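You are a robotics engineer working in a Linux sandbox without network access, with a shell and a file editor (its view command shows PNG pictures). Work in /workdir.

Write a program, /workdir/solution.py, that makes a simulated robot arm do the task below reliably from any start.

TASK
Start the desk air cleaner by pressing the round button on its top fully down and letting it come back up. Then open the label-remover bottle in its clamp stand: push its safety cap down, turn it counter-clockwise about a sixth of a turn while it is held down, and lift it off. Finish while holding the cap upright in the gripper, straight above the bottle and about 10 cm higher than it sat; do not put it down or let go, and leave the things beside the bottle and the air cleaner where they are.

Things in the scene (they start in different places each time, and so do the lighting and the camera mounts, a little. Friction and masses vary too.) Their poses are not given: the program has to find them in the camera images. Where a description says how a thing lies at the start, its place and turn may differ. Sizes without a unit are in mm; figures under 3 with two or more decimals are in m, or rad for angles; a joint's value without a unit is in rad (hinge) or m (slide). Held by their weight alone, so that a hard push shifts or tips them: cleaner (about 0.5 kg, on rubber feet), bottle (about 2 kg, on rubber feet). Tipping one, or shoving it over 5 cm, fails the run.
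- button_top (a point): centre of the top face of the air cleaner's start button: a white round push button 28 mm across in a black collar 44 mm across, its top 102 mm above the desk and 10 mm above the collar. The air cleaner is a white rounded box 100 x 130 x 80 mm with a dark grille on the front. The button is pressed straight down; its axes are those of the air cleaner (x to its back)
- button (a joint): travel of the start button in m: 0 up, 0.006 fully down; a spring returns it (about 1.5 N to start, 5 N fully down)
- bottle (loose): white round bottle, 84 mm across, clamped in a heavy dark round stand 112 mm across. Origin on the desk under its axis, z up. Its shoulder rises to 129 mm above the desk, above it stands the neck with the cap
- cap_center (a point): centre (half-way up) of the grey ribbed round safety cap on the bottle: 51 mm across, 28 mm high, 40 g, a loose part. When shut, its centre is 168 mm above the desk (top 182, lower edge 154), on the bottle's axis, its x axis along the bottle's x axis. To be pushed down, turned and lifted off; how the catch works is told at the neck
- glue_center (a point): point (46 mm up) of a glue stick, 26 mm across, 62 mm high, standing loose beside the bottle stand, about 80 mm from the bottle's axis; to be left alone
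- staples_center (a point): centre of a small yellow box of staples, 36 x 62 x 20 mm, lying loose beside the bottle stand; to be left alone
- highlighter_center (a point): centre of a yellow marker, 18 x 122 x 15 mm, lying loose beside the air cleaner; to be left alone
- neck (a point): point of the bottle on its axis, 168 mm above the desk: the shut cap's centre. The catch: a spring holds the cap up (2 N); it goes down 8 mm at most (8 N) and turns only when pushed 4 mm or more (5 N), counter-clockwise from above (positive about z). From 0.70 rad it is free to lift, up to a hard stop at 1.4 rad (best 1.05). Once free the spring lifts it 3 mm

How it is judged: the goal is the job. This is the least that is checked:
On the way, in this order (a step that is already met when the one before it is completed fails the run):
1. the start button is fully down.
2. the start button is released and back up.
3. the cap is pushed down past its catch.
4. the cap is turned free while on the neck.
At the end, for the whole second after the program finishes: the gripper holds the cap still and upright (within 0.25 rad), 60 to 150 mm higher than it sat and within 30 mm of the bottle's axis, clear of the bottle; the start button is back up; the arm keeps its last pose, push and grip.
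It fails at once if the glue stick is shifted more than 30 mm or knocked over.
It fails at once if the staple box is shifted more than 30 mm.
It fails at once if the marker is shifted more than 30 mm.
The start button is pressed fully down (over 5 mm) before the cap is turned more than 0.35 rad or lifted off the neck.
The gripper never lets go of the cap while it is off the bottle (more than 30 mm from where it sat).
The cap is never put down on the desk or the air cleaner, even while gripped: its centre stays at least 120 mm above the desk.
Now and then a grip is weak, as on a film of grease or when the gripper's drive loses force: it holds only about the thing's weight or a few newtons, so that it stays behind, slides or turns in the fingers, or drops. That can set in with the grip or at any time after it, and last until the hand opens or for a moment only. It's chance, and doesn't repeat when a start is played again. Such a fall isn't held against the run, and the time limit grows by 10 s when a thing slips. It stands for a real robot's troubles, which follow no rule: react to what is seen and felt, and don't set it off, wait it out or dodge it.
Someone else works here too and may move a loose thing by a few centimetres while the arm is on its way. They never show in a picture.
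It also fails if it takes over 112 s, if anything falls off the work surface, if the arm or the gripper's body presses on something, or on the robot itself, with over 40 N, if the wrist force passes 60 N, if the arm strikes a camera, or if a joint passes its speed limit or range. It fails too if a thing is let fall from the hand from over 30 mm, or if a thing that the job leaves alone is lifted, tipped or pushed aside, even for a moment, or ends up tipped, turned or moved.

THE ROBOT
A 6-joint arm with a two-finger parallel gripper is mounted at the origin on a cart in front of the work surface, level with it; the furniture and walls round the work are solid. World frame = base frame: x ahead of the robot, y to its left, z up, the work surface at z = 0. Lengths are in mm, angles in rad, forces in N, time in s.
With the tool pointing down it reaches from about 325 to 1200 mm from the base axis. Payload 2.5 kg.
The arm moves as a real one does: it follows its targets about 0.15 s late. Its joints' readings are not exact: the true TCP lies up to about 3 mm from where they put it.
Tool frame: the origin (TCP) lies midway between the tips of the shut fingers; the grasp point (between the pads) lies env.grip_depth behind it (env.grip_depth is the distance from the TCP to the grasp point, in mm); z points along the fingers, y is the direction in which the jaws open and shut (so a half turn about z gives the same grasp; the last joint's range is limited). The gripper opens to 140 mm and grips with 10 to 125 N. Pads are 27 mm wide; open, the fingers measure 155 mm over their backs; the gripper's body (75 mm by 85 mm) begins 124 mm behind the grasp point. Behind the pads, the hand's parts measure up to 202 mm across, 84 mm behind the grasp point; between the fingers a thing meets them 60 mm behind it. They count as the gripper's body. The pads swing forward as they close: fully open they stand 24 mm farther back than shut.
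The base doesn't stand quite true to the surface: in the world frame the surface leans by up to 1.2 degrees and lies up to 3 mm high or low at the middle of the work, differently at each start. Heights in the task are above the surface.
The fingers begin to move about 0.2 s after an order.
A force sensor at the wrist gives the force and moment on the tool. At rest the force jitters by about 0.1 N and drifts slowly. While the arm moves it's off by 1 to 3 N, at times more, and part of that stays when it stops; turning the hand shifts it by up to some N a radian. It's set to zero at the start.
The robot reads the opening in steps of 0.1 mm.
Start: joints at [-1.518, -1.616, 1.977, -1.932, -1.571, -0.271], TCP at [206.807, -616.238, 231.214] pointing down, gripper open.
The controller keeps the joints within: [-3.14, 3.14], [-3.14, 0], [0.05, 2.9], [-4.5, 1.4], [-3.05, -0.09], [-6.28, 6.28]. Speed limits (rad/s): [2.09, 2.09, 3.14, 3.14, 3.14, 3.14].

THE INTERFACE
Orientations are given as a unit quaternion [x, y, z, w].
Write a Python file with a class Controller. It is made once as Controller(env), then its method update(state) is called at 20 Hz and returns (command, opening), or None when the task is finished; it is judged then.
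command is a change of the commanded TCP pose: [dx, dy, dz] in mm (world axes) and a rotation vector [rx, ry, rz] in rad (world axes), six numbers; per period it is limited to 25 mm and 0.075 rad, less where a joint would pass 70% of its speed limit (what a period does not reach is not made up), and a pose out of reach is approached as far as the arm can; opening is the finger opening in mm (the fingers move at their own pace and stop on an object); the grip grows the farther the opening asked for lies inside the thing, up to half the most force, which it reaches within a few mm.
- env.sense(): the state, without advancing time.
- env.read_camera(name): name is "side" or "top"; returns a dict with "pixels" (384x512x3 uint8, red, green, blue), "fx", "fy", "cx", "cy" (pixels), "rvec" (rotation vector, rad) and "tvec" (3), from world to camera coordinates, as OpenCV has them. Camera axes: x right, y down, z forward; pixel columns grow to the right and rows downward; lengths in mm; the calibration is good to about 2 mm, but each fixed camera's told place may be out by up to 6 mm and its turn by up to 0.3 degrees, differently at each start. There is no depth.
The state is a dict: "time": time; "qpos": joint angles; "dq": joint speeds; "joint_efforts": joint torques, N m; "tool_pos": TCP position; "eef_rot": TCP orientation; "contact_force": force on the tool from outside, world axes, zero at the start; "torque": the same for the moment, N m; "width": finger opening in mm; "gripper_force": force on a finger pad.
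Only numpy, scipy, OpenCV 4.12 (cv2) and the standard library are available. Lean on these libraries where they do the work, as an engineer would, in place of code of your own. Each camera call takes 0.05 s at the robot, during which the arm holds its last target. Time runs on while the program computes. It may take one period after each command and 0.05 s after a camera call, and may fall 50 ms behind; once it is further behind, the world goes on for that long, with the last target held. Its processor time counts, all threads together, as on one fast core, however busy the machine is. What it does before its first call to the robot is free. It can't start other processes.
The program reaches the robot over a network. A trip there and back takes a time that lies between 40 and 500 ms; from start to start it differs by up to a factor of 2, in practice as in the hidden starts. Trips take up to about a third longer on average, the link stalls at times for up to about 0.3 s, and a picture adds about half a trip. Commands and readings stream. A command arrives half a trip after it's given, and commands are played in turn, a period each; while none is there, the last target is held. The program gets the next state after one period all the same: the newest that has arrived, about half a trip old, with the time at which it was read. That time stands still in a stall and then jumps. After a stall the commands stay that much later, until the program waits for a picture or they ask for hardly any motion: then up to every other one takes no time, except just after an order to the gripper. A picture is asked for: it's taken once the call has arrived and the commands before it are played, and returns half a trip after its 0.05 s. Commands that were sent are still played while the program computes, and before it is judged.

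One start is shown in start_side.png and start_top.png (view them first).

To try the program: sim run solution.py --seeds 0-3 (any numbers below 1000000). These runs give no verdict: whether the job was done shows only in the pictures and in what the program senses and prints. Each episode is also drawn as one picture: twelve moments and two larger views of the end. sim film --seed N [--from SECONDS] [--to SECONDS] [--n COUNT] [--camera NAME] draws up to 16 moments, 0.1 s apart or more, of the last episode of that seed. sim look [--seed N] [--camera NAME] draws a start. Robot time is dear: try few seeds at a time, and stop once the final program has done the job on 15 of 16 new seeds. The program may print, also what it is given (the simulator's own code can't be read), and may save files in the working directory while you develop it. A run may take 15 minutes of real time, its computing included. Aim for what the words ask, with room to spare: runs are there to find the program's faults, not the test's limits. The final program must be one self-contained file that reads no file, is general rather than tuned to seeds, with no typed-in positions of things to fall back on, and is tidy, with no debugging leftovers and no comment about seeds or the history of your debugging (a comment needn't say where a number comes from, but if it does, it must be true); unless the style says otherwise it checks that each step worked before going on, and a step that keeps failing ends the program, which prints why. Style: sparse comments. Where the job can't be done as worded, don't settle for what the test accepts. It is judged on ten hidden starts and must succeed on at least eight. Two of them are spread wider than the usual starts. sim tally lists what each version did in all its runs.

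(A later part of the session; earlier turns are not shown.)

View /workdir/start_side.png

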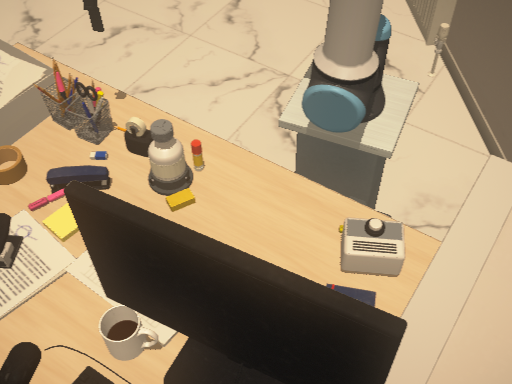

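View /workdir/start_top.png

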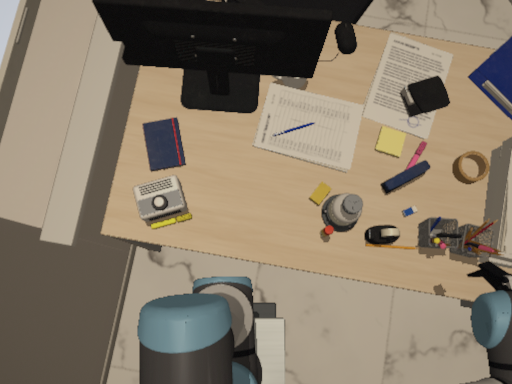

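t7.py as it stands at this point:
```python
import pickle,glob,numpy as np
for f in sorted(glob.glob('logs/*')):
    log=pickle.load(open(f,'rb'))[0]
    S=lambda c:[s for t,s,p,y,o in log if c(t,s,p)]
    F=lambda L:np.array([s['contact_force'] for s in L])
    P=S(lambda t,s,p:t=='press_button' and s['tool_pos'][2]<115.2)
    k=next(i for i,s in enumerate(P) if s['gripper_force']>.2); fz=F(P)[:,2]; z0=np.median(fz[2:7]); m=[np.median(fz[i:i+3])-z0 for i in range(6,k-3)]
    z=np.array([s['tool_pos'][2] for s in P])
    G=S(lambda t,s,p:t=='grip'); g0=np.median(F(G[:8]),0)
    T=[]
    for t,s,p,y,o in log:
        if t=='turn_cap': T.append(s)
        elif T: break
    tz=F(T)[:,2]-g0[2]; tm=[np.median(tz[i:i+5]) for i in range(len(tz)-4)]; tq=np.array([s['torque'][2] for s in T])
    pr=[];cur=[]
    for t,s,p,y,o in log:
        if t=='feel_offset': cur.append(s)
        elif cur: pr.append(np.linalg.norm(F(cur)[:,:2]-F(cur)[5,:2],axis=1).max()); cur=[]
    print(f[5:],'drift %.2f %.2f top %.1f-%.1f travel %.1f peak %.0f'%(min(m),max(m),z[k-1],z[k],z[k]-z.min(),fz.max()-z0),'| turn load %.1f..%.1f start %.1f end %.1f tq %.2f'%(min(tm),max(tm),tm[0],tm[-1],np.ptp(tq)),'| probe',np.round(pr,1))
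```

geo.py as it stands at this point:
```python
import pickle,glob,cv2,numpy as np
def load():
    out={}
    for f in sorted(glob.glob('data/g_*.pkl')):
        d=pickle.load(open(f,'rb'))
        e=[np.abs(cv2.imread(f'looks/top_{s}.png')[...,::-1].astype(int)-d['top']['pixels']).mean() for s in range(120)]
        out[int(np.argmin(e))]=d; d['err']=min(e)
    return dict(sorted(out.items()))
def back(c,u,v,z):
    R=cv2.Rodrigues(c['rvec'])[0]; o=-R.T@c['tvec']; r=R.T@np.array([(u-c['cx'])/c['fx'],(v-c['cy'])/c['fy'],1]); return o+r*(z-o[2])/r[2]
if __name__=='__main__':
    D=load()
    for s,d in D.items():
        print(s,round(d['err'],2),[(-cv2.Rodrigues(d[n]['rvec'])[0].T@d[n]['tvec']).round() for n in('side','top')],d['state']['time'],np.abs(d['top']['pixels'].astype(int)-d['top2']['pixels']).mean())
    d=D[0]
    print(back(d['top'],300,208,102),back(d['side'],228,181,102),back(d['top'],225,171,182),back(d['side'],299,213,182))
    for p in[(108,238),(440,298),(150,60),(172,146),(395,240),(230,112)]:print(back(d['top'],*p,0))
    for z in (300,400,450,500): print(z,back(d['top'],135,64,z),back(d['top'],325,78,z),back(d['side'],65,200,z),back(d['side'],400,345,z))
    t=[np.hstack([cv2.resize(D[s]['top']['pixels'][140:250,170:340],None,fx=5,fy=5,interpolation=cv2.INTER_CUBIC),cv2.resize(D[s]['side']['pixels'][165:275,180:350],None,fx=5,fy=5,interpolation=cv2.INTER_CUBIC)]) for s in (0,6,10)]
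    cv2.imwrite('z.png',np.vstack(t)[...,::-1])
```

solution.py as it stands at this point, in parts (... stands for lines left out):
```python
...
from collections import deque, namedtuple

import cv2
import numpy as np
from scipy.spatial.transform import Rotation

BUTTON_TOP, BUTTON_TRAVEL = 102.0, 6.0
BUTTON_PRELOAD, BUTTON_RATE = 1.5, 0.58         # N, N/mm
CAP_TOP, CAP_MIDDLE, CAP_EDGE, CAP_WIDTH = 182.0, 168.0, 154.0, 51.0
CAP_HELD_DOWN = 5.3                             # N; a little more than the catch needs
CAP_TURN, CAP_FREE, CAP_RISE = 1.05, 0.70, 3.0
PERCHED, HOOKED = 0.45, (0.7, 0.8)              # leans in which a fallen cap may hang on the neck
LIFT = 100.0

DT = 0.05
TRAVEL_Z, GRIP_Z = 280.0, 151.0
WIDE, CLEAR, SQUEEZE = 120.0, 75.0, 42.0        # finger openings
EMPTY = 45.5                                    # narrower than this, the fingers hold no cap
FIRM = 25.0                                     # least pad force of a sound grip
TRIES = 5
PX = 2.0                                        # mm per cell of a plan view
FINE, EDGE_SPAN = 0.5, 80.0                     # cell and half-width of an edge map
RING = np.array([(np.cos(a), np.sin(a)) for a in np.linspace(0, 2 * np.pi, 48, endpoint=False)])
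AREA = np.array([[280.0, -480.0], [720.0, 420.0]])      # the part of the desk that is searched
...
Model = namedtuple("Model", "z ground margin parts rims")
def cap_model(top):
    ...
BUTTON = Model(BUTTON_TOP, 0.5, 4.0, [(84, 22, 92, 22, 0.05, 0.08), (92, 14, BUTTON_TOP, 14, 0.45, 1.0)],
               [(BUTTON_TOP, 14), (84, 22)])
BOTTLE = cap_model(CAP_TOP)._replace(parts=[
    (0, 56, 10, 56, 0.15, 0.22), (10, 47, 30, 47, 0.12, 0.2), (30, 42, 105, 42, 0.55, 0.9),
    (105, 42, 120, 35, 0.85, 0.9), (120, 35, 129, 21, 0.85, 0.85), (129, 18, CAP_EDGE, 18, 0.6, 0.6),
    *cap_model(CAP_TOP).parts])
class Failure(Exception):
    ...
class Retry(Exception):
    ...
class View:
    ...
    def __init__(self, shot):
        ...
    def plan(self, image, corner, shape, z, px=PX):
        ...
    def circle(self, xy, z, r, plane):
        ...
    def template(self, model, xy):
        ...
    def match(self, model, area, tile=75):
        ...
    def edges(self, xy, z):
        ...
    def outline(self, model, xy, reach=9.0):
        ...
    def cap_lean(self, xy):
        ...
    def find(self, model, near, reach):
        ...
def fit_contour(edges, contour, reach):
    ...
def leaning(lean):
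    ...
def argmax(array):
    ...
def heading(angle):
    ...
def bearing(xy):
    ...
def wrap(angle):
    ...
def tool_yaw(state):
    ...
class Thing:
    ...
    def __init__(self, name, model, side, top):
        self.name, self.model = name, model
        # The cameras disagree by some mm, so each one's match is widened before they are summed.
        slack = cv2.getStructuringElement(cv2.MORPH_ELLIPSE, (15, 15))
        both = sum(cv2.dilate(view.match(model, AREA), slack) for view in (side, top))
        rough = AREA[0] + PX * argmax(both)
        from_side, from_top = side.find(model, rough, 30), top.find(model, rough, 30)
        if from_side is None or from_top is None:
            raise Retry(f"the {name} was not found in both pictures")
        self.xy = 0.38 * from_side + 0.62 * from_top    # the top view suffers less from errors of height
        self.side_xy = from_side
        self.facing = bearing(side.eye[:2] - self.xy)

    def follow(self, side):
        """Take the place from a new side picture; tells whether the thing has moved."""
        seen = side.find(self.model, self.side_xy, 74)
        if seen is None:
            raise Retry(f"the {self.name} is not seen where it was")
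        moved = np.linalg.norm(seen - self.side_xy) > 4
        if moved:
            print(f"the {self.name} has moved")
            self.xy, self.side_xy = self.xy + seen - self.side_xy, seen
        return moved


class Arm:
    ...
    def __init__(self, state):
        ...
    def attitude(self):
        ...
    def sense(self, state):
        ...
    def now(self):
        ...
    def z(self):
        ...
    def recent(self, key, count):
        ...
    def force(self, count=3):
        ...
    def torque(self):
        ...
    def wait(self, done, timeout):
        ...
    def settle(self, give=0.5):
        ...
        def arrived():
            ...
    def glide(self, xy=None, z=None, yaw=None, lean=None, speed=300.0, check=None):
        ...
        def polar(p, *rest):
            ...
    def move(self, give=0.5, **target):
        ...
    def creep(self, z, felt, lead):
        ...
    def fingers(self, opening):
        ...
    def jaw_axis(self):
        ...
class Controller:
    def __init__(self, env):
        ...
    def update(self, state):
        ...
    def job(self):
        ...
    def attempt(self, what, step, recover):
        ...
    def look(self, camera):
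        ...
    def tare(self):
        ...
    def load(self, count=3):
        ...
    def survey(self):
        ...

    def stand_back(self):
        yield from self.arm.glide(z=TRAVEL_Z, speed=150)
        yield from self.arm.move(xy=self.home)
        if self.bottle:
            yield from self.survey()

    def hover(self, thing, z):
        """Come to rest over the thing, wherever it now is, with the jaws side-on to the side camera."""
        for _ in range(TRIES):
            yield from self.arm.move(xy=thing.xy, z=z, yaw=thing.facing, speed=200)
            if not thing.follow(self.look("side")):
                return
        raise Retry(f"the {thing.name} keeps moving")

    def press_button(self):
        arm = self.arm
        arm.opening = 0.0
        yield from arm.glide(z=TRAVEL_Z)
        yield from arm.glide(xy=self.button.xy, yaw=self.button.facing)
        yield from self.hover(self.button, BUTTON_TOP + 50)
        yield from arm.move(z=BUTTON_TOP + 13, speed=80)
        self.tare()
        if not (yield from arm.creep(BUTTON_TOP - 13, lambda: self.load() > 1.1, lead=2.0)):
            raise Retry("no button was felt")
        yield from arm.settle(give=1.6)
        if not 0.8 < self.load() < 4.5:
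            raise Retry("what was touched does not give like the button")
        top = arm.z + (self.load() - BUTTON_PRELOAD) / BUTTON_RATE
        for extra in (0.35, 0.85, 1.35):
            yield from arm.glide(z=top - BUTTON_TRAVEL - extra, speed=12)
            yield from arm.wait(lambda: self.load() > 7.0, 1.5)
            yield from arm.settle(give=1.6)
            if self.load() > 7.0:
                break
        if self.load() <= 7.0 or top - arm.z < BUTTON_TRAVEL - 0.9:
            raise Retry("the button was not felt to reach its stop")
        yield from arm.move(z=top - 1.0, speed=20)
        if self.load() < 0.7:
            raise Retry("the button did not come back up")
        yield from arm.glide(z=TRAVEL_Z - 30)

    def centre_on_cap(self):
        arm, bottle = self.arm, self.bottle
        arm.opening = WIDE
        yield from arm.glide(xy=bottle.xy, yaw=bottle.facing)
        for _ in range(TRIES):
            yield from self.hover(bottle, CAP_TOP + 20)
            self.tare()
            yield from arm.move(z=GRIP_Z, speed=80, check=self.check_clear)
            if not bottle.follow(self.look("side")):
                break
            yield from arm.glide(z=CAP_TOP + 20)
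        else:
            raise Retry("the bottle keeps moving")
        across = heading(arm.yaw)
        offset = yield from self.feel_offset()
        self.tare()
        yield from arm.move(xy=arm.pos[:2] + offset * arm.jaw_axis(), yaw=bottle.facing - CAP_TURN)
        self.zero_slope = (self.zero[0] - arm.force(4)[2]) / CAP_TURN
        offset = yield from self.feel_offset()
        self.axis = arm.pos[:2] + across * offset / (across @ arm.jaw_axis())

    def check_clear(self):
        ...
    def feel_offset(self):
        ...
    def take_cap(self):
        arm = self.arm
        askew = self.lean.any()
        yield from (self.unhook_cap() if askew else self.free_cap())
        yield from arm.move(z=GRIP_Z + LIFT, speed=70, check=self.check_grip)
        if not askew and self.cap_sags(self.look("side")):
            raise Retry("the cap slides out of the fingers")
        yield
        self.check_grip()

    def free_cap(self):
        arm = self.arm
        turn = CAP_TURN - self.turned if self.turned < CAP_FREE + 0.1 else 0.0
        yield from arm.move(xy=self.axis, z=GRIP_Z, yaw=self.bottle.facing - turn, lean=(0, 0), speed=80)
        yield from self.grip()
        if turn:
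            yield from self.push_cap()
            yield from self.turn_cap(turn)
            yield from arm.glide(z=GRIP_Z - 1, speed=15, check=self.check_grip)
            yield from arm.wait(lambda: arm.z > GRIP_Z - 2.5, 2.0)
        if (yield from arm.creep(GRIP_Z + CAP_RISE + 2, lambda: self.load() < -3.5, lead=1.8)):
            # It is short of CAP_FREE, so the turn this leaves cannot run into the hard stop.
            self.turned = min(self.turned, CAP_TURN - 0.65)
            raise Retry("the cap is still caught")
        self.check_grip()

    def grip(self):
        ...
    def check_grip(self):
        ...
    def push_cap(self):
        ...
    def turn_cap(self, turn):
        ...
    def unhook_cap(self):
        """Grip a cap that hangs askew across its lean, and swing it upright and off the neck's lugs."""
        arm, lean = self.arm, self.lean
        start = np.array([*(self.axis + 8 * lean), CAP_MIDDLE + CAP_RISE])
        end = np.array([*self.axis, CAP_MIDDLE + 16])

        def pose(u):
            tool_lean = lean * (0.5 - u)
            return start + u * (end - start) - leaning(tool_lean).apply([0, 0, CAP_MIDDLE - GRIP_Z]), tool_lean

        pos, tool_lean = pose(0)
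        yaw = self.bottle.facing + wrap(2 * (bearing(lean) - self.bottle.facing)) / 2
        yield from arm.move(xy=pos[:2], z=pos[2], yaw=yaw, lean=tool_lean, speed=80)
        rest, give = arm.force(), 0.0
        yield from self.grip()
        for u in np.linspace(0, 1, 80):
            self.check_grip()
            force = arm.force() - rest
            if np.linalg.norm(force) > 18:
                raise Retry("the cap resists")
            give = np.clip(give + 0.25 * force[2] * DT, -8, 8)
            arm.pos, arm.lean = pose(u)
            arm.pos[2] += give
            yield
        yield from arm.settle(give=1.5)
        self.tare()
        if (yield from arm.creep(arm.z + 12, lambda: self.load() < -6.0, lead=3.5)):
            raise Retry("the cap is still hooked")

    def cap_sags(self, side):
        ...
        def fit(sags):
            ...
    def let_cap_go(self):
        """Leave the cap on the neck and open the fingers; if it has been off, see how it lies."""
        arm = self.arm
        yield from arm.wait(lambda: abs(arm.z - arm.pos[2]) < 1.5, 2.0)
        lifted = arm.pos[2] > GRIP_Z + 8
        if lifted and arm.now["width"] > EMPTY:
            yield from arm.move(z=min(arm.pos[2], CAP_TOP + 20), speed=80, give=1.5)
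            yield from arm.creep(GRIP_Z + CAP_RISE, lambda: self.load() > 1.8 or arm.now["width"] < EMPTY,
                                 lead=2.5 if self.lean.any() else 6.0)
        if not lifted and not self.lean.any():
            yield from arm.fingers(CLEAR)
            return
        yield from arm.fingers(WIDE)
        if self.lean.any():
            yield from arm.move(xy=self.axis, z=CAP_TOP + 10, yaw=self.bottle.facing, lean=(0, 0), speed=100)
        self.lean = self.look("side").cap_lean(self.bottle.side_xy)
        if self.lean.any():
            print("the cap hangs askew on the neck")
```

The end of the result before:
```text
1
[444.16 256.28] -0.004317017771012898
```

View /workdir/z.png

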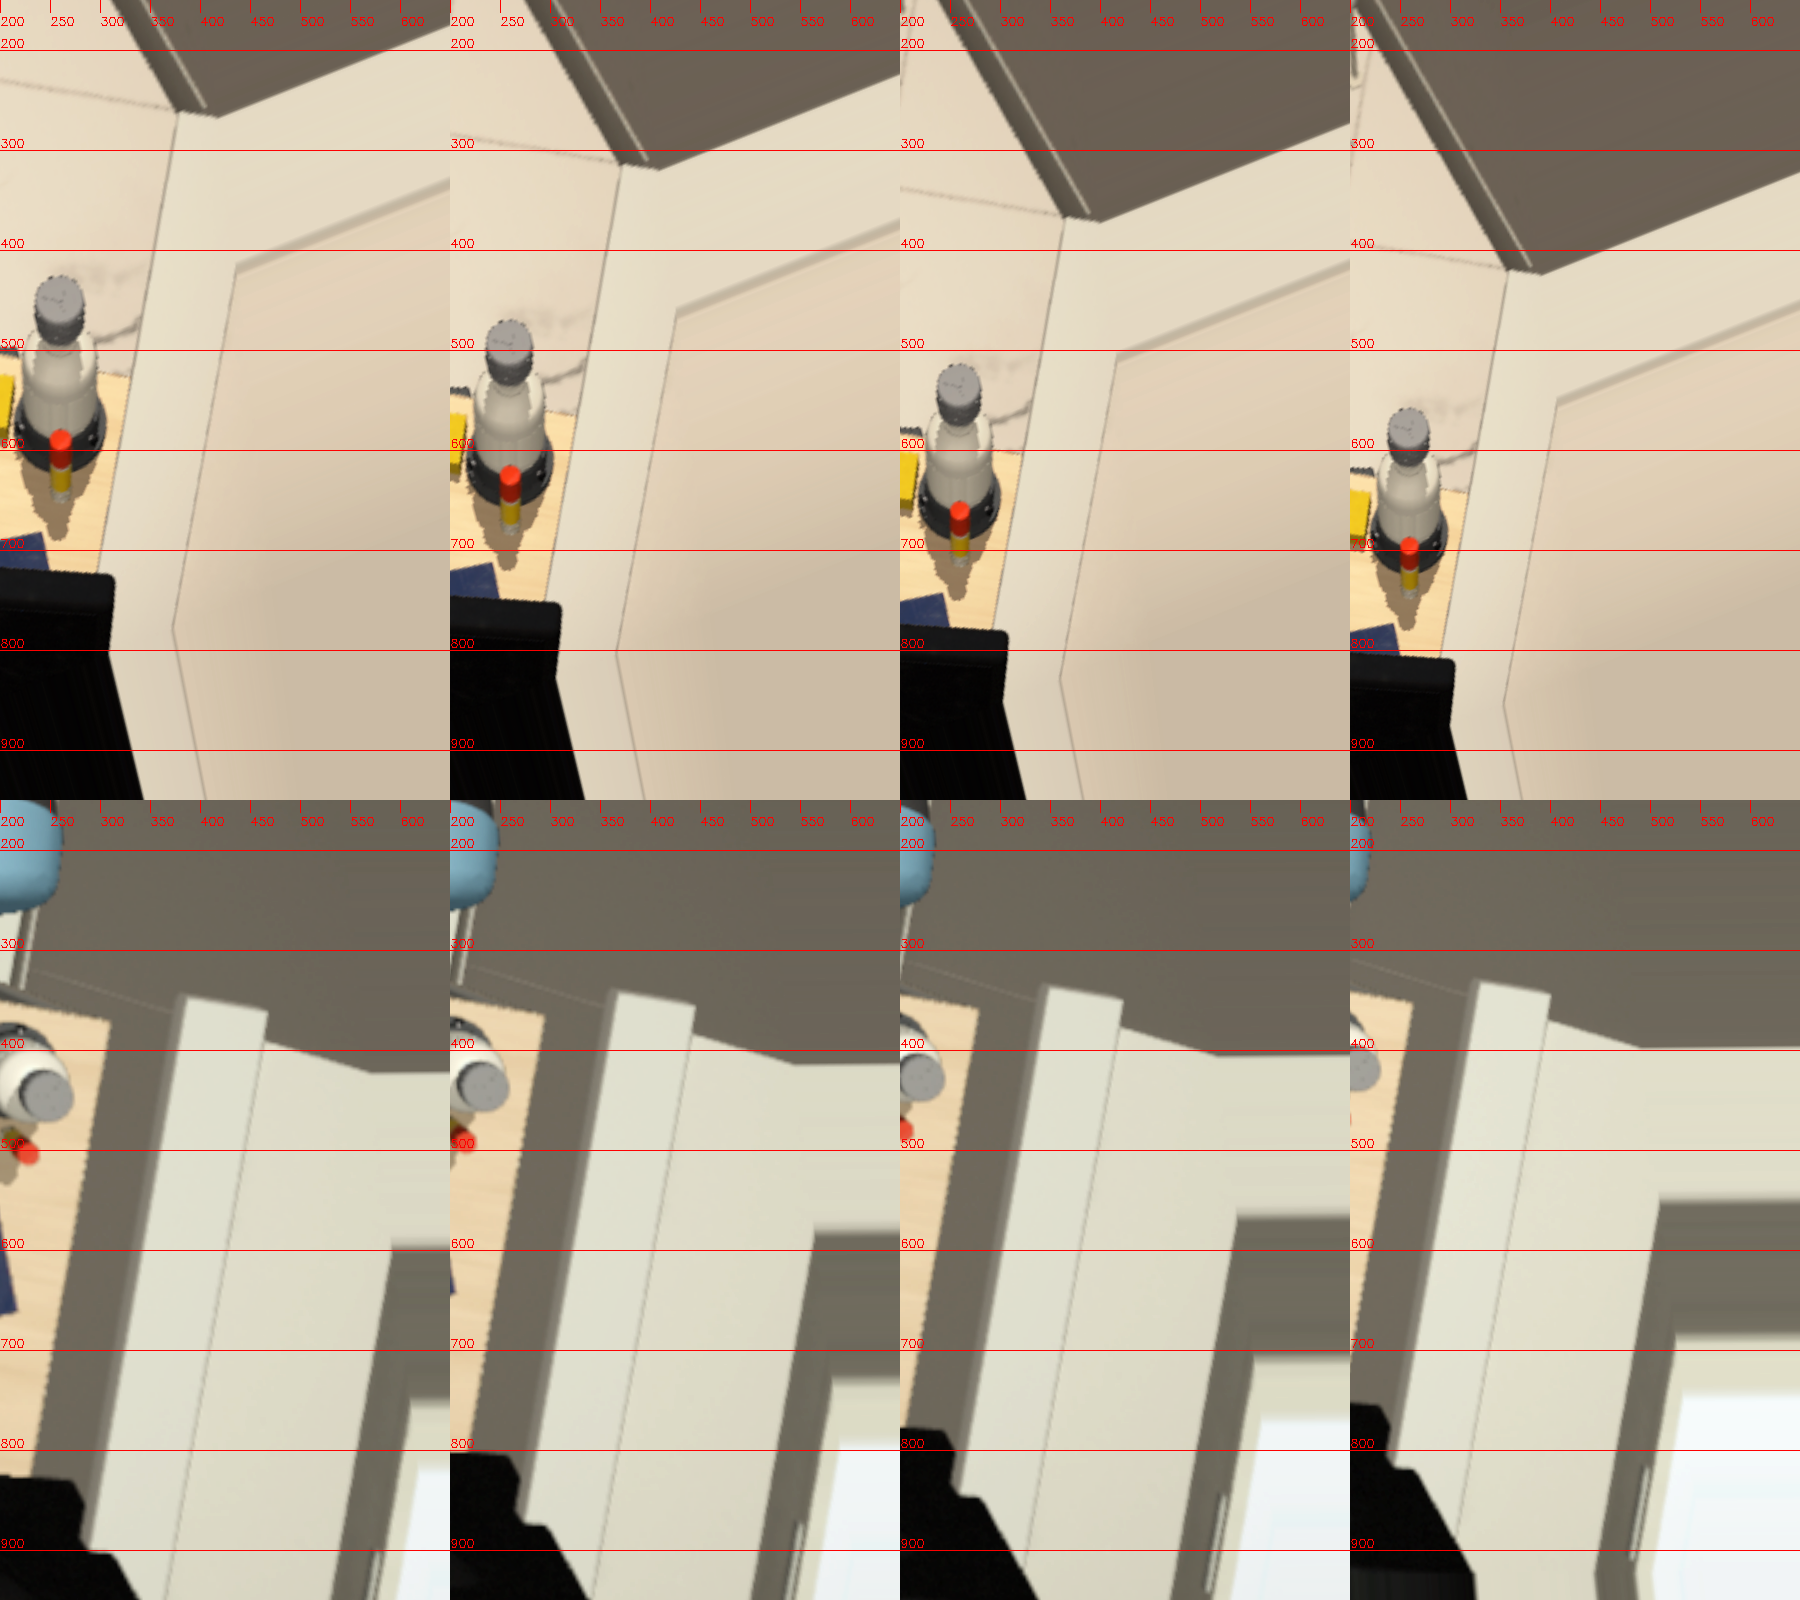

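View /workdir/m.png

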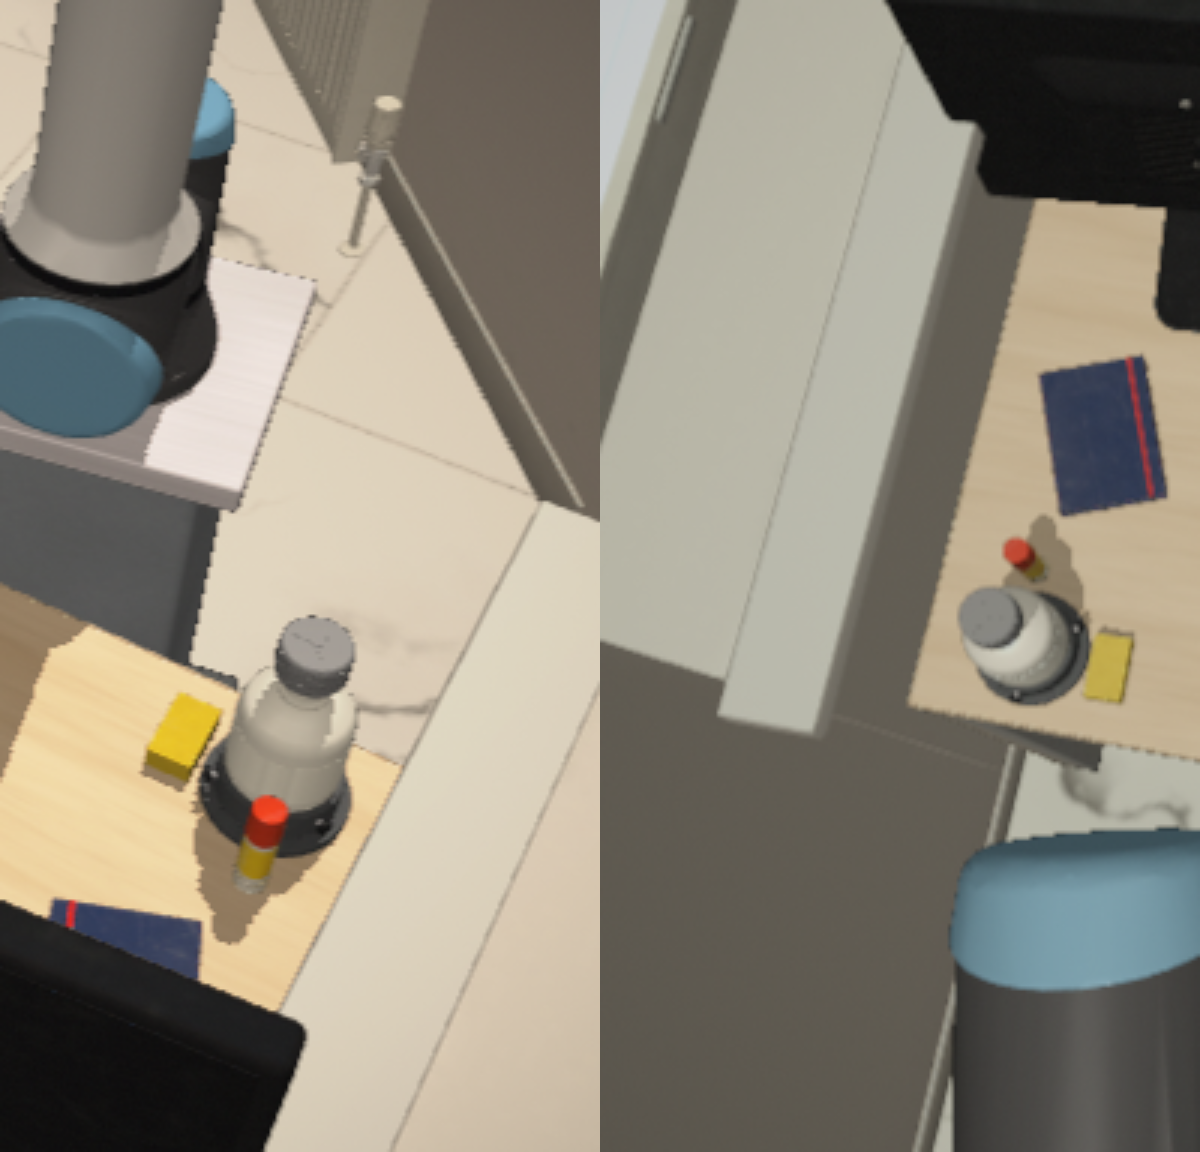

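```bash
cd /workdir; python3 - <<'E'
s=open('solution.py').read()
def rep(a,b):
    global s
    assert s.count(a)==1,(s.count(a),a); s=s.replace(a,b)
def between(a,b,new):
    global s
    i=s.index(a); j=s.index(b,i) if b else len(s); s=s[:i]+new+s[j:]
rep("BUTTON_PRELOAD, BUTTON_RATE = 1.5, 0.58         # N, N/mm\n","")
rep("TRIES = 5\n","""TRIES = 5

# The window sill juts over the desk's left edge at the height of the hand's knuckles.
SILL_CORNER, SILL_BEARING = np.array([338.0, 362.0]), -0.174
SILL_ROOM = 125.0                               # what the open hand needs to turn freely
ALONG_SILL = SILL_BEARING + np.pi / 2           # the yaw at which the jaws open parallel to it
""")
rep('''    def follow(self, side):''','''    @property
    def cramped(self):
        return (SILL_CORNER - self.xy) @ heading(SILL_BEARING + np.pi / 2) < SILL_ROOM

    def follow(self, side):''')
rep("        self.facing = bearing(side.eye[:2] - self.xy)\n","        self.facing = bearing(side.eye[:2] - self.xy)   # the yaw at which the fingers do not hide it\n")
between('    def hover(','        yield from arm.move(z=BUTTON_TOP + 13','''    def button_yaw(self):
        return ALONG_SILL if self.button.cramped else self.button.facing

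    def end_yaw(self):
        """The yaw at the end of the cap's turn."""
        return ALONG_SILL + CAP_TURN / 2 if self.bottle.cramped else self.bottle.facing

    def look_yaw(self):
        return self.end_yaw() - CAP_TURN if self.bottle.cramped else self.bottle.facing

    def hover(self, thing, z, yaw):
        """Come to rest over the thing, wherever it now is."""
        for _ in range(TRIES):
            yield from self.arm.glide(z=TRAVEL_Z)
            yield from self.arm.glide(xy=thing.xy, yaw=yaw())
            yield from self.arm.move(z=z, speed=200)
            if not thing.follow(self.look("side")):
                return
        raise Retry(f"the {thing.name} keeps moving")

    def press_button(self):
        arm = self.arm
        arm.opening = 0.0
        yield from self.hover(self.button, BUTTON_TOP + 50, self.button_yaw)
''')
rep('''        yield from arm.settle(give=1.6)
        if not 0.8 <''','''        top = min((s["tool_pos"][2] for s in arm.states if s["gripper_force"] < 0.2), default=arm.z)
        yield from arm.settle(give=1.6)
        if not 0.8 <''')
rep("        top = arm.z + (self.load() - BUTTON_PRELOAD) / BUTTON_RATE\n","")
rep("(0.35, 0.85, 1.35)","(0.7, 1.2, 1.7, 2.2)")
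rep("top - 1.0, speed=20","top - 1.5, speed=20")
rep("TRAVEL_Z - 30)","TRAVEL_Z)")
between("        yield from arm.glide(xy=bottle.xy","            self.tare()","""        for _ in range(TRIES):
            yield from self.hover(bottle, CAP_TOP + 20, self.look_yaw)
""")
rep("            yield from arm.glide(z=CAP_TOP + 20)\n","")
rep("        across = heading(arm.yaw)\n","        yield from arm.fingers(CLEAR + 15)\n        yield from arm.move(yaw=self.end_yaw())\n        across = heading(arm.yaw)\n")
rep("        yield from arm.fingers(CLEAR + 15)\n","        arm.opening = CLEAR + 15\n")
rep("yaw=bottle.facing - CAP_TURN)","yaw=arm.yaw - CAP_TURN)")
rep("yaw=self.bottle.facing - turn","yaw=self.end_yaw() - turn")
rep('''        if not askew and self.cap_sags(self.look("side")):
            raise Retry("the cap slides out of the fingers")
''','''        if not askew:
            if self.bottle.cramped:
                yield from arm.move(yaw=self.bottle.facing, check=self.check_grip)
            if self.cap_sags(self.look("side")):
                raise Retry("the cap slides out of the fingers")
''')
rep('''        arm, lean = self.arm, self.lean
''','''        arm, lean = self.arm, self.lean
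        if self.bottle.cramped:
            raise Failure("there is no room beside the window sill to unhook the cap")
''')
rep('''        if lifted and arm.now["width"] > EMPTY:
''','''        if lifted and self.bottle.cramped:
            yield from arm.move(yaw=self.end_yaw())
        if lifted and arm.now["width"] > EMPTY:
''')
rep('''        if self.lean.any():
            yield from arm.move(xy=self.axis, z=CAP_TOP + 10, yaw=self.bottle.facing, lean=(0, 0), speed=100)
''','''        yield from arm.move(xy=self.axis, z=max(arm.pos[2], CAP_TOP + 10), yaw=self.look_yaw(), lean=(0, 0), speed=100)
''')
open('solution.py','w').write(s)
E
cat > t9.py <<'E'
from geo import *; from solution import *
D=load(); A=np.array([[240.,60],[760,460]])
import subprocess,os
out=[]
for s in range(120):
    v=View(dict(D[0]['top'],pixels=cv2.imread(f'looks/top_{s}.png')[...,::-1].copy()))
    for n,m in (('button',BUTTON),('bottle',BOTTLE)):
        sc=v.match(m,A); p=A[0]+PX*argmax(sc)
        if sc.max()>(.72 if n=='button' else .5): out.append((round((SILL_CORNER-p)@heading(ALONG_SILL)),n,s))
print(sorted(out)[:16])
E
python3 t9.py; cat solution.py dev_tail.py > dev.py; sim run dev.py --seeds 204,5
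```

```text
[(62, 'button', 106), (77, 'bottle', 91), (78, 'button', 5), (81, 'button', 88), (95, 'button', 109), (128, 'bottle', 47), (134, 'button', 37), (137, 'bottle', 41), (137, 'button', 12), (138, 'bottle', 23), (141, 'button', 1), (143, 'bottle', 69), (151, 'bottle', 82), (154, 'bottle', 104), (154, 'button', 78), (165, 'button', 87)]
seed 204: ran (69.28 s, 0.69 s of it while the program computed)
  peaks (forces smoothed over 0.04 s; joint_speed as a share of its limit): {'wrist_N': 9.94, 'joint_speed': 0.33}
  printed:
    logs/20141_5392.pkl
    offset 2.5
    offset -2.6
    done: the button was pressed and the cap is held above the bottle
    survey@0.0 hover@1.9 press_button@7.8 hover@20.1 centre_on_cap@24.0 feel_offset@30.1 centre_on_cap@37.0 feel_offset@39.3 free_cap@46.1 grip@47.3 push_cap@48.9 turn_cap@52.6 free_cap@56.5 take_cap@60.0 end@67.4
    btn [ 415. -157.] bottle [444. 256.] axis [445.47487821 259.99336053] slope 0.27 w 48.884 g 62
seed 5: ran (77.44 s, 0.96 s of it while the program computed)
  peaks (forces smoothed over 0.04 s; joint_speed as a share of its limit): {'wrist_N': 10.99, 'joint_speed': 0.32}
  printed:
    logs/20141_5391.pkl
    offset 2.9
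    offset -2.0
    taking the cap off: the grip is weak
    taking the cap off: the grip is weak
    done: the button was pressed and the cap is held above the bottle
    survey@0.0 hover@2.5 press_button@10.9 hover@22.3 centre_on_cap@27.0 feel_offset@31.0 centre_on_cap@38.5 feel_offset@40.8 free_cap@48.1 grip@49.2 let_cap_go@52.4 free_cap@53.3 grip@53.4 let_cap_go@56.6 free_cap@57.6 grip@57.7 push_cap@59.4 turn_cap@62.9 free_cap@67.4 take_cap@71.4 end@75.6
    btn [472. 250.] bottle [ 457. -250.] axis [ 460.19611081 -251.13439349] slope -0.02 w 48.521 g 62
seed 5 drawn, picture: /workdir/pics/film_47_5.png
seed 204 drawn, picture: /workdir/pics/film_47_204.png
2 run
```

View /workdir/pics/film_47_204.png

```bash
cd /workdir; sim run dev.py --seeds 91,106; python3 t7.py | grep '^20[0-9][0-9][0-9]_'
```

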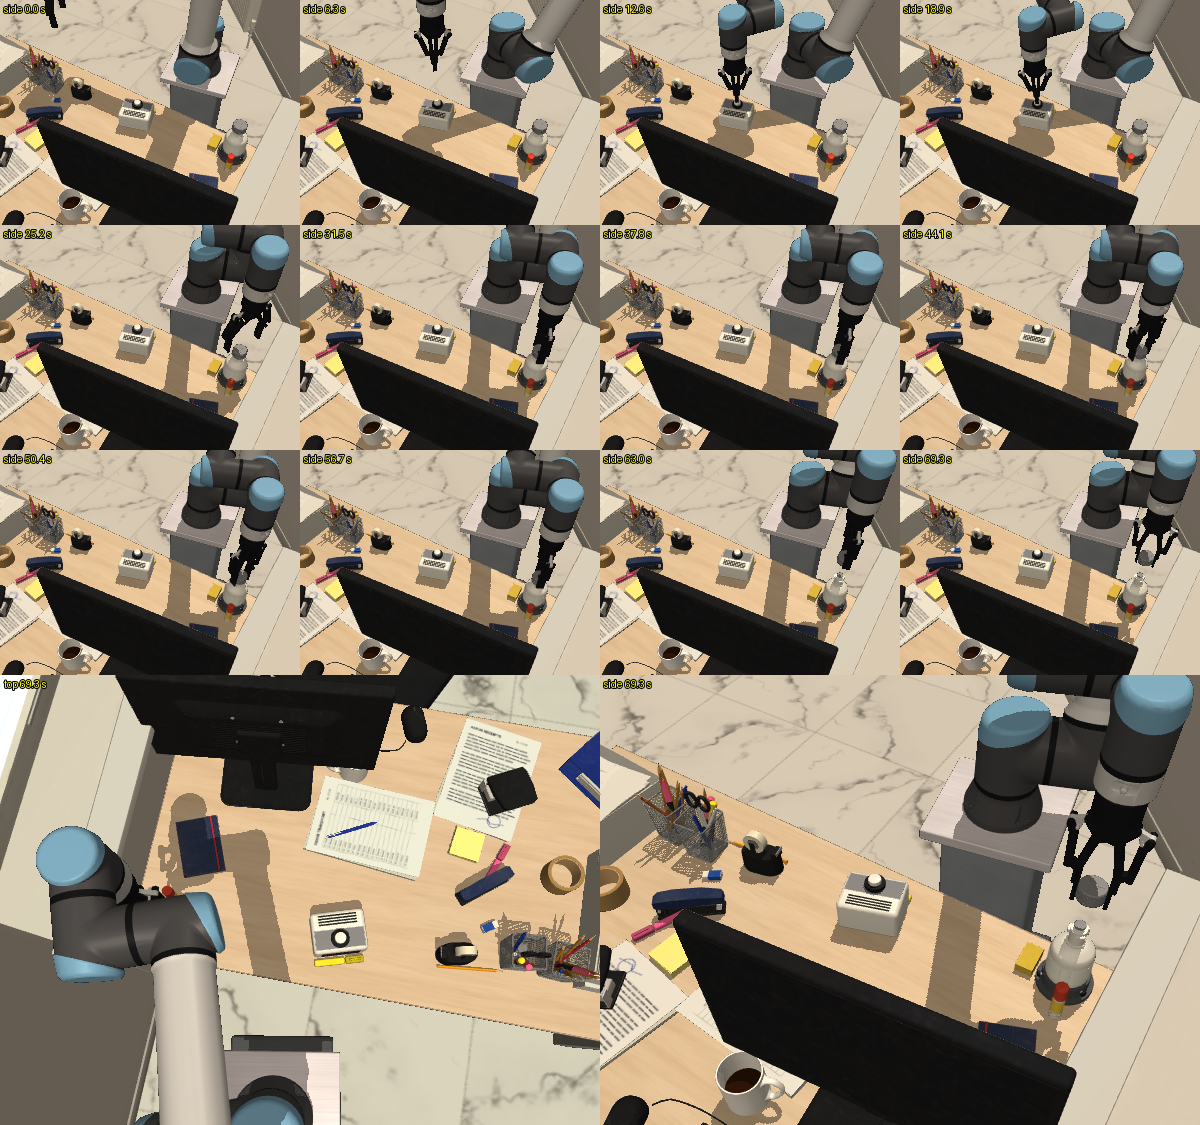

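```text
seed 91: ran (65.97 s, 0.93 s of it while the program computed)
  peaks (forces smoothed over 0.04 s; joint_speed as a share of its limit): {'wrist_N': 9.99, 'joint_speed': 0.33}
  printed:
    logs/20267_5448.pkl
    offset 1.8
    offset 2.0
    done: the button was pressed and the cap is held above the bottle
    survey@0.0 hover@2.0 press_button@7.4 hover@18.8 centre_on_cap@23.2 feel_offset@28.8 centre_on_cap@35.3 feel_offset@37.5 free_cap@43.7 grip@44.8 push_cap@46.4 turn_cap@49.8 free_cap@53.8 take_cap@57.3 end@64.2
    btn [ 475. -260.] bottle [463. 217.] axis [465.31031556 215.27905008] slope 0.25 w 48.279 g 62
seed 106: ran (60.62 s, 1.06 s of it while the program computed)
  peaks (forces smoothed over 0.04 s; joint_speed as a share of its limit): {'wrist_N': 7.93, 'joint_speed': 0.32}
  printed:
    logs/20267_5449.pkl
    offset 1.2
    offset -2.9
    done: the button was pressed and the cap is held above the bottle
    survey@0.0 hover@2.2 press_button@10.7 hover@20.4 centre_on_cap@25.2 feel_offset@28.4 centre_on_cap@34.9 feel_offset@37.0 free_cap@42.9 grip@43.9 push_cap@45.5 turn_cap@48.5 free_cap@52.0 take_cap@55.2 end@58.9
    btn [491. 234.] bottle [ 455. -311.] axis [ 458.4137306  -310.48348408] slope 0.13 w 48.279 g 62
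seed 91 drawn, picture: /workdir/pics/film_49_91.png
seed 106 drawn, picture: /workdir/pics/film_49_106.png
2 run
20141_5391.pkl drift -0.10 0.36 top 107.2-107.1 travel 6.2 peak 10 | turn load 5.7..6.6 start 6.3 end 6.1 tq 0.12 | probe [1.  1.1]
20141_5392.pkl drift -0.11 0.29 top 103.9-103.4 travel 5.9 peak 9 | turn load 5.7..6.2 start 6.2 end 5.8 tq 0.02 | probe [0.7 0.9]
20267_5448.pkl drift -0.13 0.26 top 103.4-103.2 travel 6.1 peak 9 | turn load 6.1..6.6 start 6.3 end 6.2 tq 0.04 | probe [1.1 1.7]
20267_5449.pkl drift -0.33 0.16 top 106.0-105.8 travel 6.1 peak 7 | turn load 5.5..6.3 start 6.2 end 6.0 tq 0.03 | probe [1.  1.9]
```

```bash
cd /workdir; cat > inj_tail.py <<'E'

_D=Controller
class Controller(_D):
    n=0
    def survey(s):
        yield from super().survey()
        for t,d in ((s.button,[25,-28]),(s.bottle,[-30,30])): t.xy=t.xy+d; t.side_xy=t.side_xy+d
    def update(s,st):
        if s.n==0 and s.turned>.3: s.n=1; s.arm.opening=51.3
        if s.n==1 and s.turned>1 and s.arm.pos[2]>240: s.n=2; s.arm.opening=50.2
        return super().update(st)
E
cat solution.py dev_tail.py inj_tail.py > inj.py; sim run inj.py --seeds 3,91
```

```text
seed 3: ran (102.19 s, 1.12 s of it while the program computed)
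  peaks (forces smoothed over 0.04 s; joint_speed as a share of its limit): {'wrist_N': 8.83, 'joint_speed': 0.32}
  printed:
    logs/20359_5504.pkl
    the button has moved
    the bottle has moved
    offset 2.1
    offset -2.8
    taking the cap off: the grip is weak
    taking the cap off: the grip is weak
    done: the button was pressed and the cap is held above the bottle
    survey@0.0 hover@2.2 press_button@13.4 hover@26.1 centre_on_cap@33.2 feel_offset@36.8 centre_on_cap@43.9 feel_offset@46.1 free_cap@52.7 grip@53.9 push_cap@55.6 turn_cap@59.0 let_cap_go@61.6 free_cap@62.5 grip@63.7 push_cap@65.3 turn_cap@68.9 free_cap@70.9 take_cap@74.9 let_cap_go@78.8 free_cap@89.8 grip@92.5 free_cap@94.2 take_cap@96.6 end@100.4
    btn [524.  41.] bottle [ 405. -186.] axis [ 409.32190385 -186.50612041] slope 0.33 w 48.641999999999996 g 62
seed 91: ran (104.12 s, 0.8 s of it while the program computed)
  peaks (forces smoothed over 0.04 s; joint_speed as a share of its limit): {'wrist_N': 8.29, 'joint_speed': 0.33}
  printed:
    logs/20359_5505.pkl
    the button has moved
    the bottle has moved
    offset 2.1
    offset 2.5
    taking the cap off: the grip is weak
    taking the cap off: the grip is weak
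    done: the button was pressed and the cap is held above the bottle
    survey@0.0 hover@1.9 press_button@11.5 hover@22.8 centre_on_cap@31.2 feel_offset@36.9 centre_on_cap@43.2 feel_offset@45.4 free_cap@52.0 grip@53.2 push_cap@54.7 turn_cap@58.0 let_cap_go@60.2 free_cap@61.1 grip@62.3 push_cap@63.9 turn_cap@68.1 free_cap@70.1 take_cap@73.8 let_cap_go@76.8 free_cap@88.4 grip@91.7 free_cap@93.3 take_cap@95.5 end@102.4
    btn [ 474. -260.] bottle [462. 217.] axis [465.34303547 215.37990853] slope 0.18 w 48.641999999999996 g 62
seed 3 drawn, picture: /workdir/pics/film_51_3.png
seed 91 drawn, picture: /workdir/pics/film_51_91.png
2 run
```

```bash
cd /workdir; python3 - <<'E'
s=open('solution.py').read()
s=s.replace("yaw=self.look_yaw(), lean=(0, 0), speed=100)","yaw=self.look_yaw(), lean=(0, 0),\n                            speed=100)")
s=s.replace("heading(SILL_BEARING + np.pi / 2) <","heading(SILL_BEARING + np.pi / 2) <")
open('solution.py','w').write(s)
import re
for n in set(re.findall(r'\b[A-Z][A-Z_]{2,}\b',s))|set(re.findall(r'def (\w+)',s)):
    if len(re.findall(r'\b'+n+r'\b',s))<2: print('once:',n)
print(max(map(len,s.splitlines())),len(s.splitlines()))
E
sim run solution.py --seeds 300-307 | grep -v drawn
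```

```text
once: TM_CCOEFF_NORMED
once: INTER_LINEAR
once: WARP_INVERSE_MAP
once: MORPH_ELLIPSE
once: update
once: BORDER_REPLICATE
111 611
seed 300: ran (63.77 s, 0.99 s of it while the program computed)
  peaks (forces smoothed over 0.04 s; joint_speed as a share of its limit): {'wrist_N': 11.42, 'joint_speed': 0.32}
  printed:
    taking the cap off: the grip is weak
    done: the button was pressed and the cap is held above the bottle
seed 301: ran (61.73 s, 1.08 s of it while the program computed)
  peaks (forces smoothed over 0.04 s; joint_speed as a share of its limit): {'wrist_N': 14.21, 'joint_speed': 0.32}
  printed:
    done: the button was pressed and the cap is held above the bottle
seed 302: ran (65.58 s, 0.97 s of it while the program computed)
  peaks (forces smoothed over 0.04 s; joint_speed as a share of its limit): {'wrist_N': 10.38, 'joint_speed': 0.32}
  printed:
    done: the button was pressed and the cap is held above the bottle
seed 303: ran (58.23 s, 0.97 s of it while the program computed)
  peaks (forces smoothed over 0.04 s; joint_speed as a share of its limit): {'wrist_N': 10.57, 'joint_speed': 0.32}
  printed:
    done: the button was pressed and the cap is held above the bottle
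seed 304: ran (54.18 s, 1.18 s of it while the program computed)
  peaks (forces smoothed over 0.04 s; joint_speed as a share of its limit): {'wrist_N': 13.02, 'joint_speed': 0.32}
  printed:
    done: the button was pressed and the cap is held above the bottle
seed 305: ran (68.11 s, 1.14 s of it while the program computed)
  peaks (forces smoothed over 0.04 s; joint_speed as a share of its limit): {'wrist_N': 13.03, 'joint_speed': 0.32}
  printed:
    done: the button was pressed and the cap is held above the bottle
seed 306: ran (62.21 s, 1.06 s of it while the program computed)
  peaks (forces smoothed over 0.04 s; joint_speed as a share of its limit): {'wrist_N': 12.64, 'joint_speed': 0.32}
  printed:
    done: the button was pressed and the cap is held above the bottle
seed 307: ran (62.98 s, 0.9 s of it while the program computed)
  peaks (forces smoothed over 0.04 s; joint_speed as a share of its limit): {'wrist_N': 15.13, 'joint_speed': 0.33}
  printed:
    done: the button was pressed and the cap is held above the bottle
8 run
```

```bash
cd /workdir; sim run solution.py --seeds 308-315 | grep -v drawn; python3 -c "
import cv2,glob,numpy as np
ims=[]
for s in range(300,316):
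    im=cv2.imread(glob.glob(f'pics/film_*_{s}.png')[0]); e=im[675:1025,720:1200].copy(); e[230:,:200]=cv2.resize(im[50:185,60:285],(200,120)); ims.append(e)
cv2.imwrite('z.png',np.vstack([np.hstack(ims[i*4:i*4+4]) for i in range(4)]))"; sim tally
```

View /workdir/z.png

```text
seed 308: ran (59.36 s, 1.07 s of it while the program computed)
  peaks (forces smoothed over 0.04 s; joint_speed as a share of its limit): {'wrist_N': 9.47, 'joint_speed': 0.31}
  printed:
    done: the button was pressed and the cap is held above the bottle
seed 309: ran (62.25 s, 1.32 s of it while the program computed)
  peaks (forces smoothed over 0.04 s; joint_speed as a share of its limit): {'wrist_N': 10.67, 'joint_speed': 0.31}
  printed:
    done: the button was pressed and the cap is held above the bottle
seed 310: ran (66.24 s, 1.01 s of it while the program computed)
  peaks (forces smoothed over 0.04 s; joint_speed as a share of its limit): {'wrist_N': 9.24, 'joint_speed': 0.32}
  printed:
    done: the button was pressed and the cap is held above the bottle
seed 311: ran (60.87 s, 1.07 s of it while the program computed)
  peaks (forces smoothed over 0.04 s; joint_speed as a share of its limit): {'wrist_N': 9.98, 'joint_speed': 0.32}
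  printed:
    done: the button was pressed and the cap is held above the bottle
seed 312: ran (62.53 s, 0.97 s of it while the program computed)
  peaks (forces smoothed over 0.04 s; joint_speed as a share of its limit): {'wrist_N': 11.47, 'joint_speed': 0.32}
  printed:
    done: the button was pressed and the cap is held above the bottle
seed 313: ran (59.3 s, 0.97 s of it while the program computed)
  peaks (forces smoothed over 0.04 s; joint_speed as a share of its limit): {'wrist_N': 8.8, 'joint_speed': 0.32}
  printed:
    done: the button was pressed and the cap is held above the bottle
seed 314: ran (74.57 s, 0.92 s of it while the program computed)
  peaks (forces smoothed over 0.04 s; joint_speed as a share of its limit): {'wrist_N': 12.13, 'joint_speed': 0.32}
  printed:
    taking the cap off: the grip is weak
    done: the button was pressed and the cap is held above the bottle
seed 315: ran (67.23 s, 1.1 s of it while the program computed)
  peaks (forces smoothed over 0.04 s; joint_speed as a share of its limit): {'wrist_N': 14.02, 'joint_speed': 0.32}
  printed:
    done: the button was pressed and the cap is held above the bottle
8 run
versions 1-1: 17 runs
version 2, exp.py: 1 runs, on seeds 0; peak wrist force 44 N, highest fall 0 mm, largest shift of a thing to be left alone 0 mm
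version 3, dev.py: 3 runs, on seeds 1-3; peak wrist force 17 N, highest fall 0 mm, largest shift of a thing to be left alone 0 mm
version 4, drop.py: 2 runs, on seeds 4-5; peak wrist force 60 N, highest fall 71 mm, largest shift of a thing to be left alone 0 mm
version 5, drop.py: 2 runs, on seeds 4,6; peak wrist force 25 N, highest fall 72 mm, largest shift of a thing to be left alone 0 mm
version 6, drop.py: 2 runs, on seeds 6-7; peak wrist force 21 N, highest fall 62 mm, largest shift of a thing to be left alone 0 mm
version 7, drop.py: 2 runs, on seeds 7-8; peak wrist force 17 N, highest fall 487 mm, largest shift of a thing to be left alone 1 mm
version 8, drop.py: 2 runs, on seeds 7-8; peak wrist force 16 N, highest fall 56 mm, largest shift of a thing to be left alone 0 mm
version 9, dev.py: 4 runs, on seeds 11,46,90,108; peak wrist force 19 N, highest fall 0 mm, largest shift of a thing to be left alone 0 mm
version 10, solution.py: 10 runs, on seeds 200-209; peak wrist force 44 N, highest fall 0 mm, largest shift of a thing to be left alone 0 mm
version 11, dev.py: 4 runs, on seeds 5,91,106,204; peak wrist force 11 N, highest fall 0 mm, largest shift of a thing to be left alone 0 mm
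version 12, inj.py: 2 runs, on seeds 3,91; peak wrist force 9 N, highest fall 1 mm, largest shift of a thing to be left alone 0 mm
version 13, solution.py as it stands: 16 runs, on seeds 300-315; peak wrist force 15 N, highest fall 0 mm, largest shift of a thing to be left alone 0 mm
```

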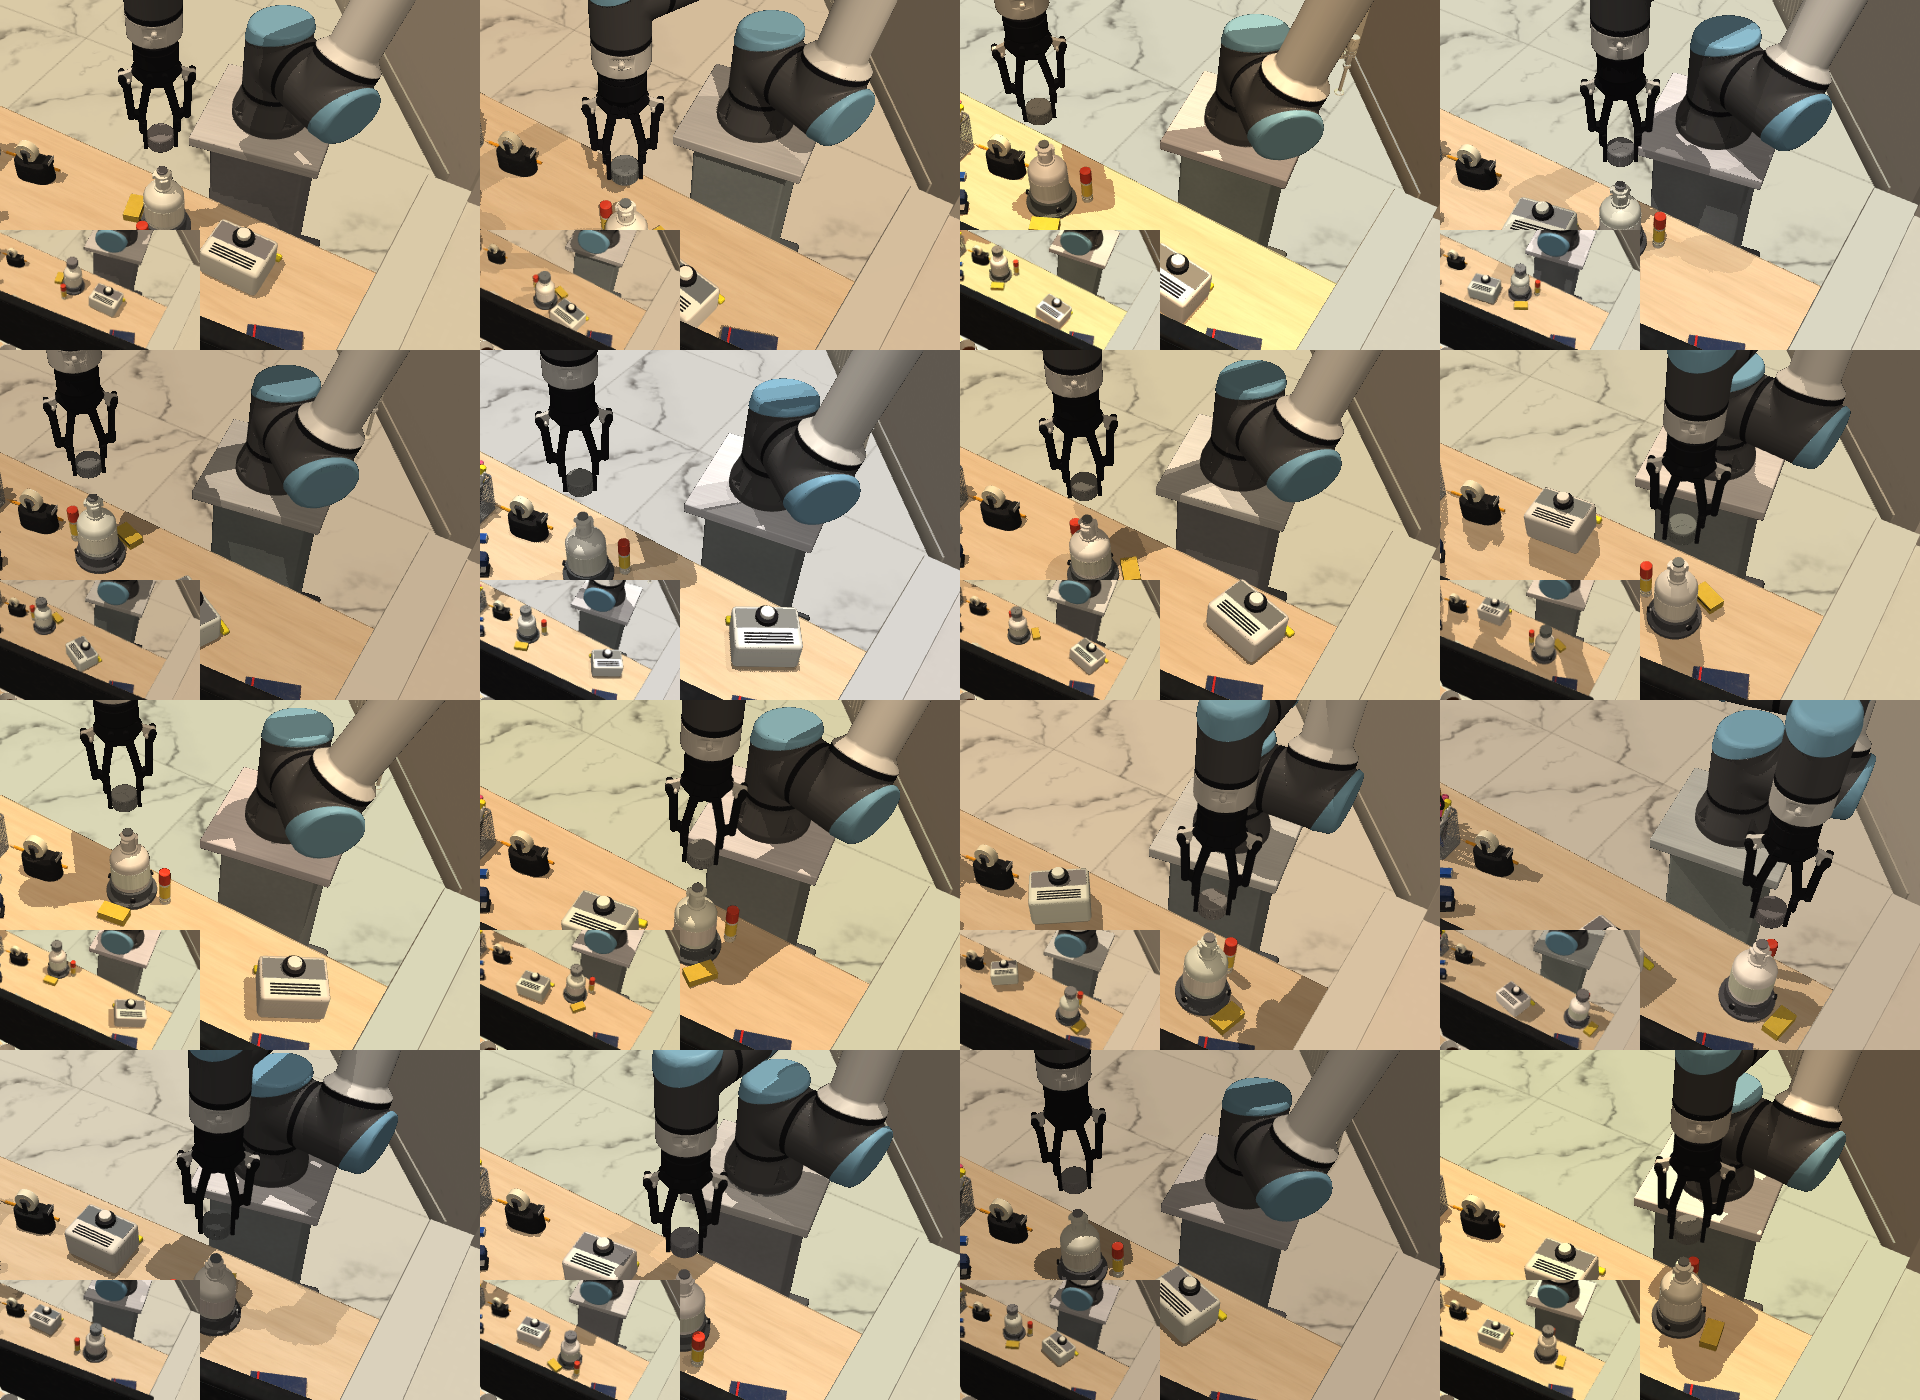

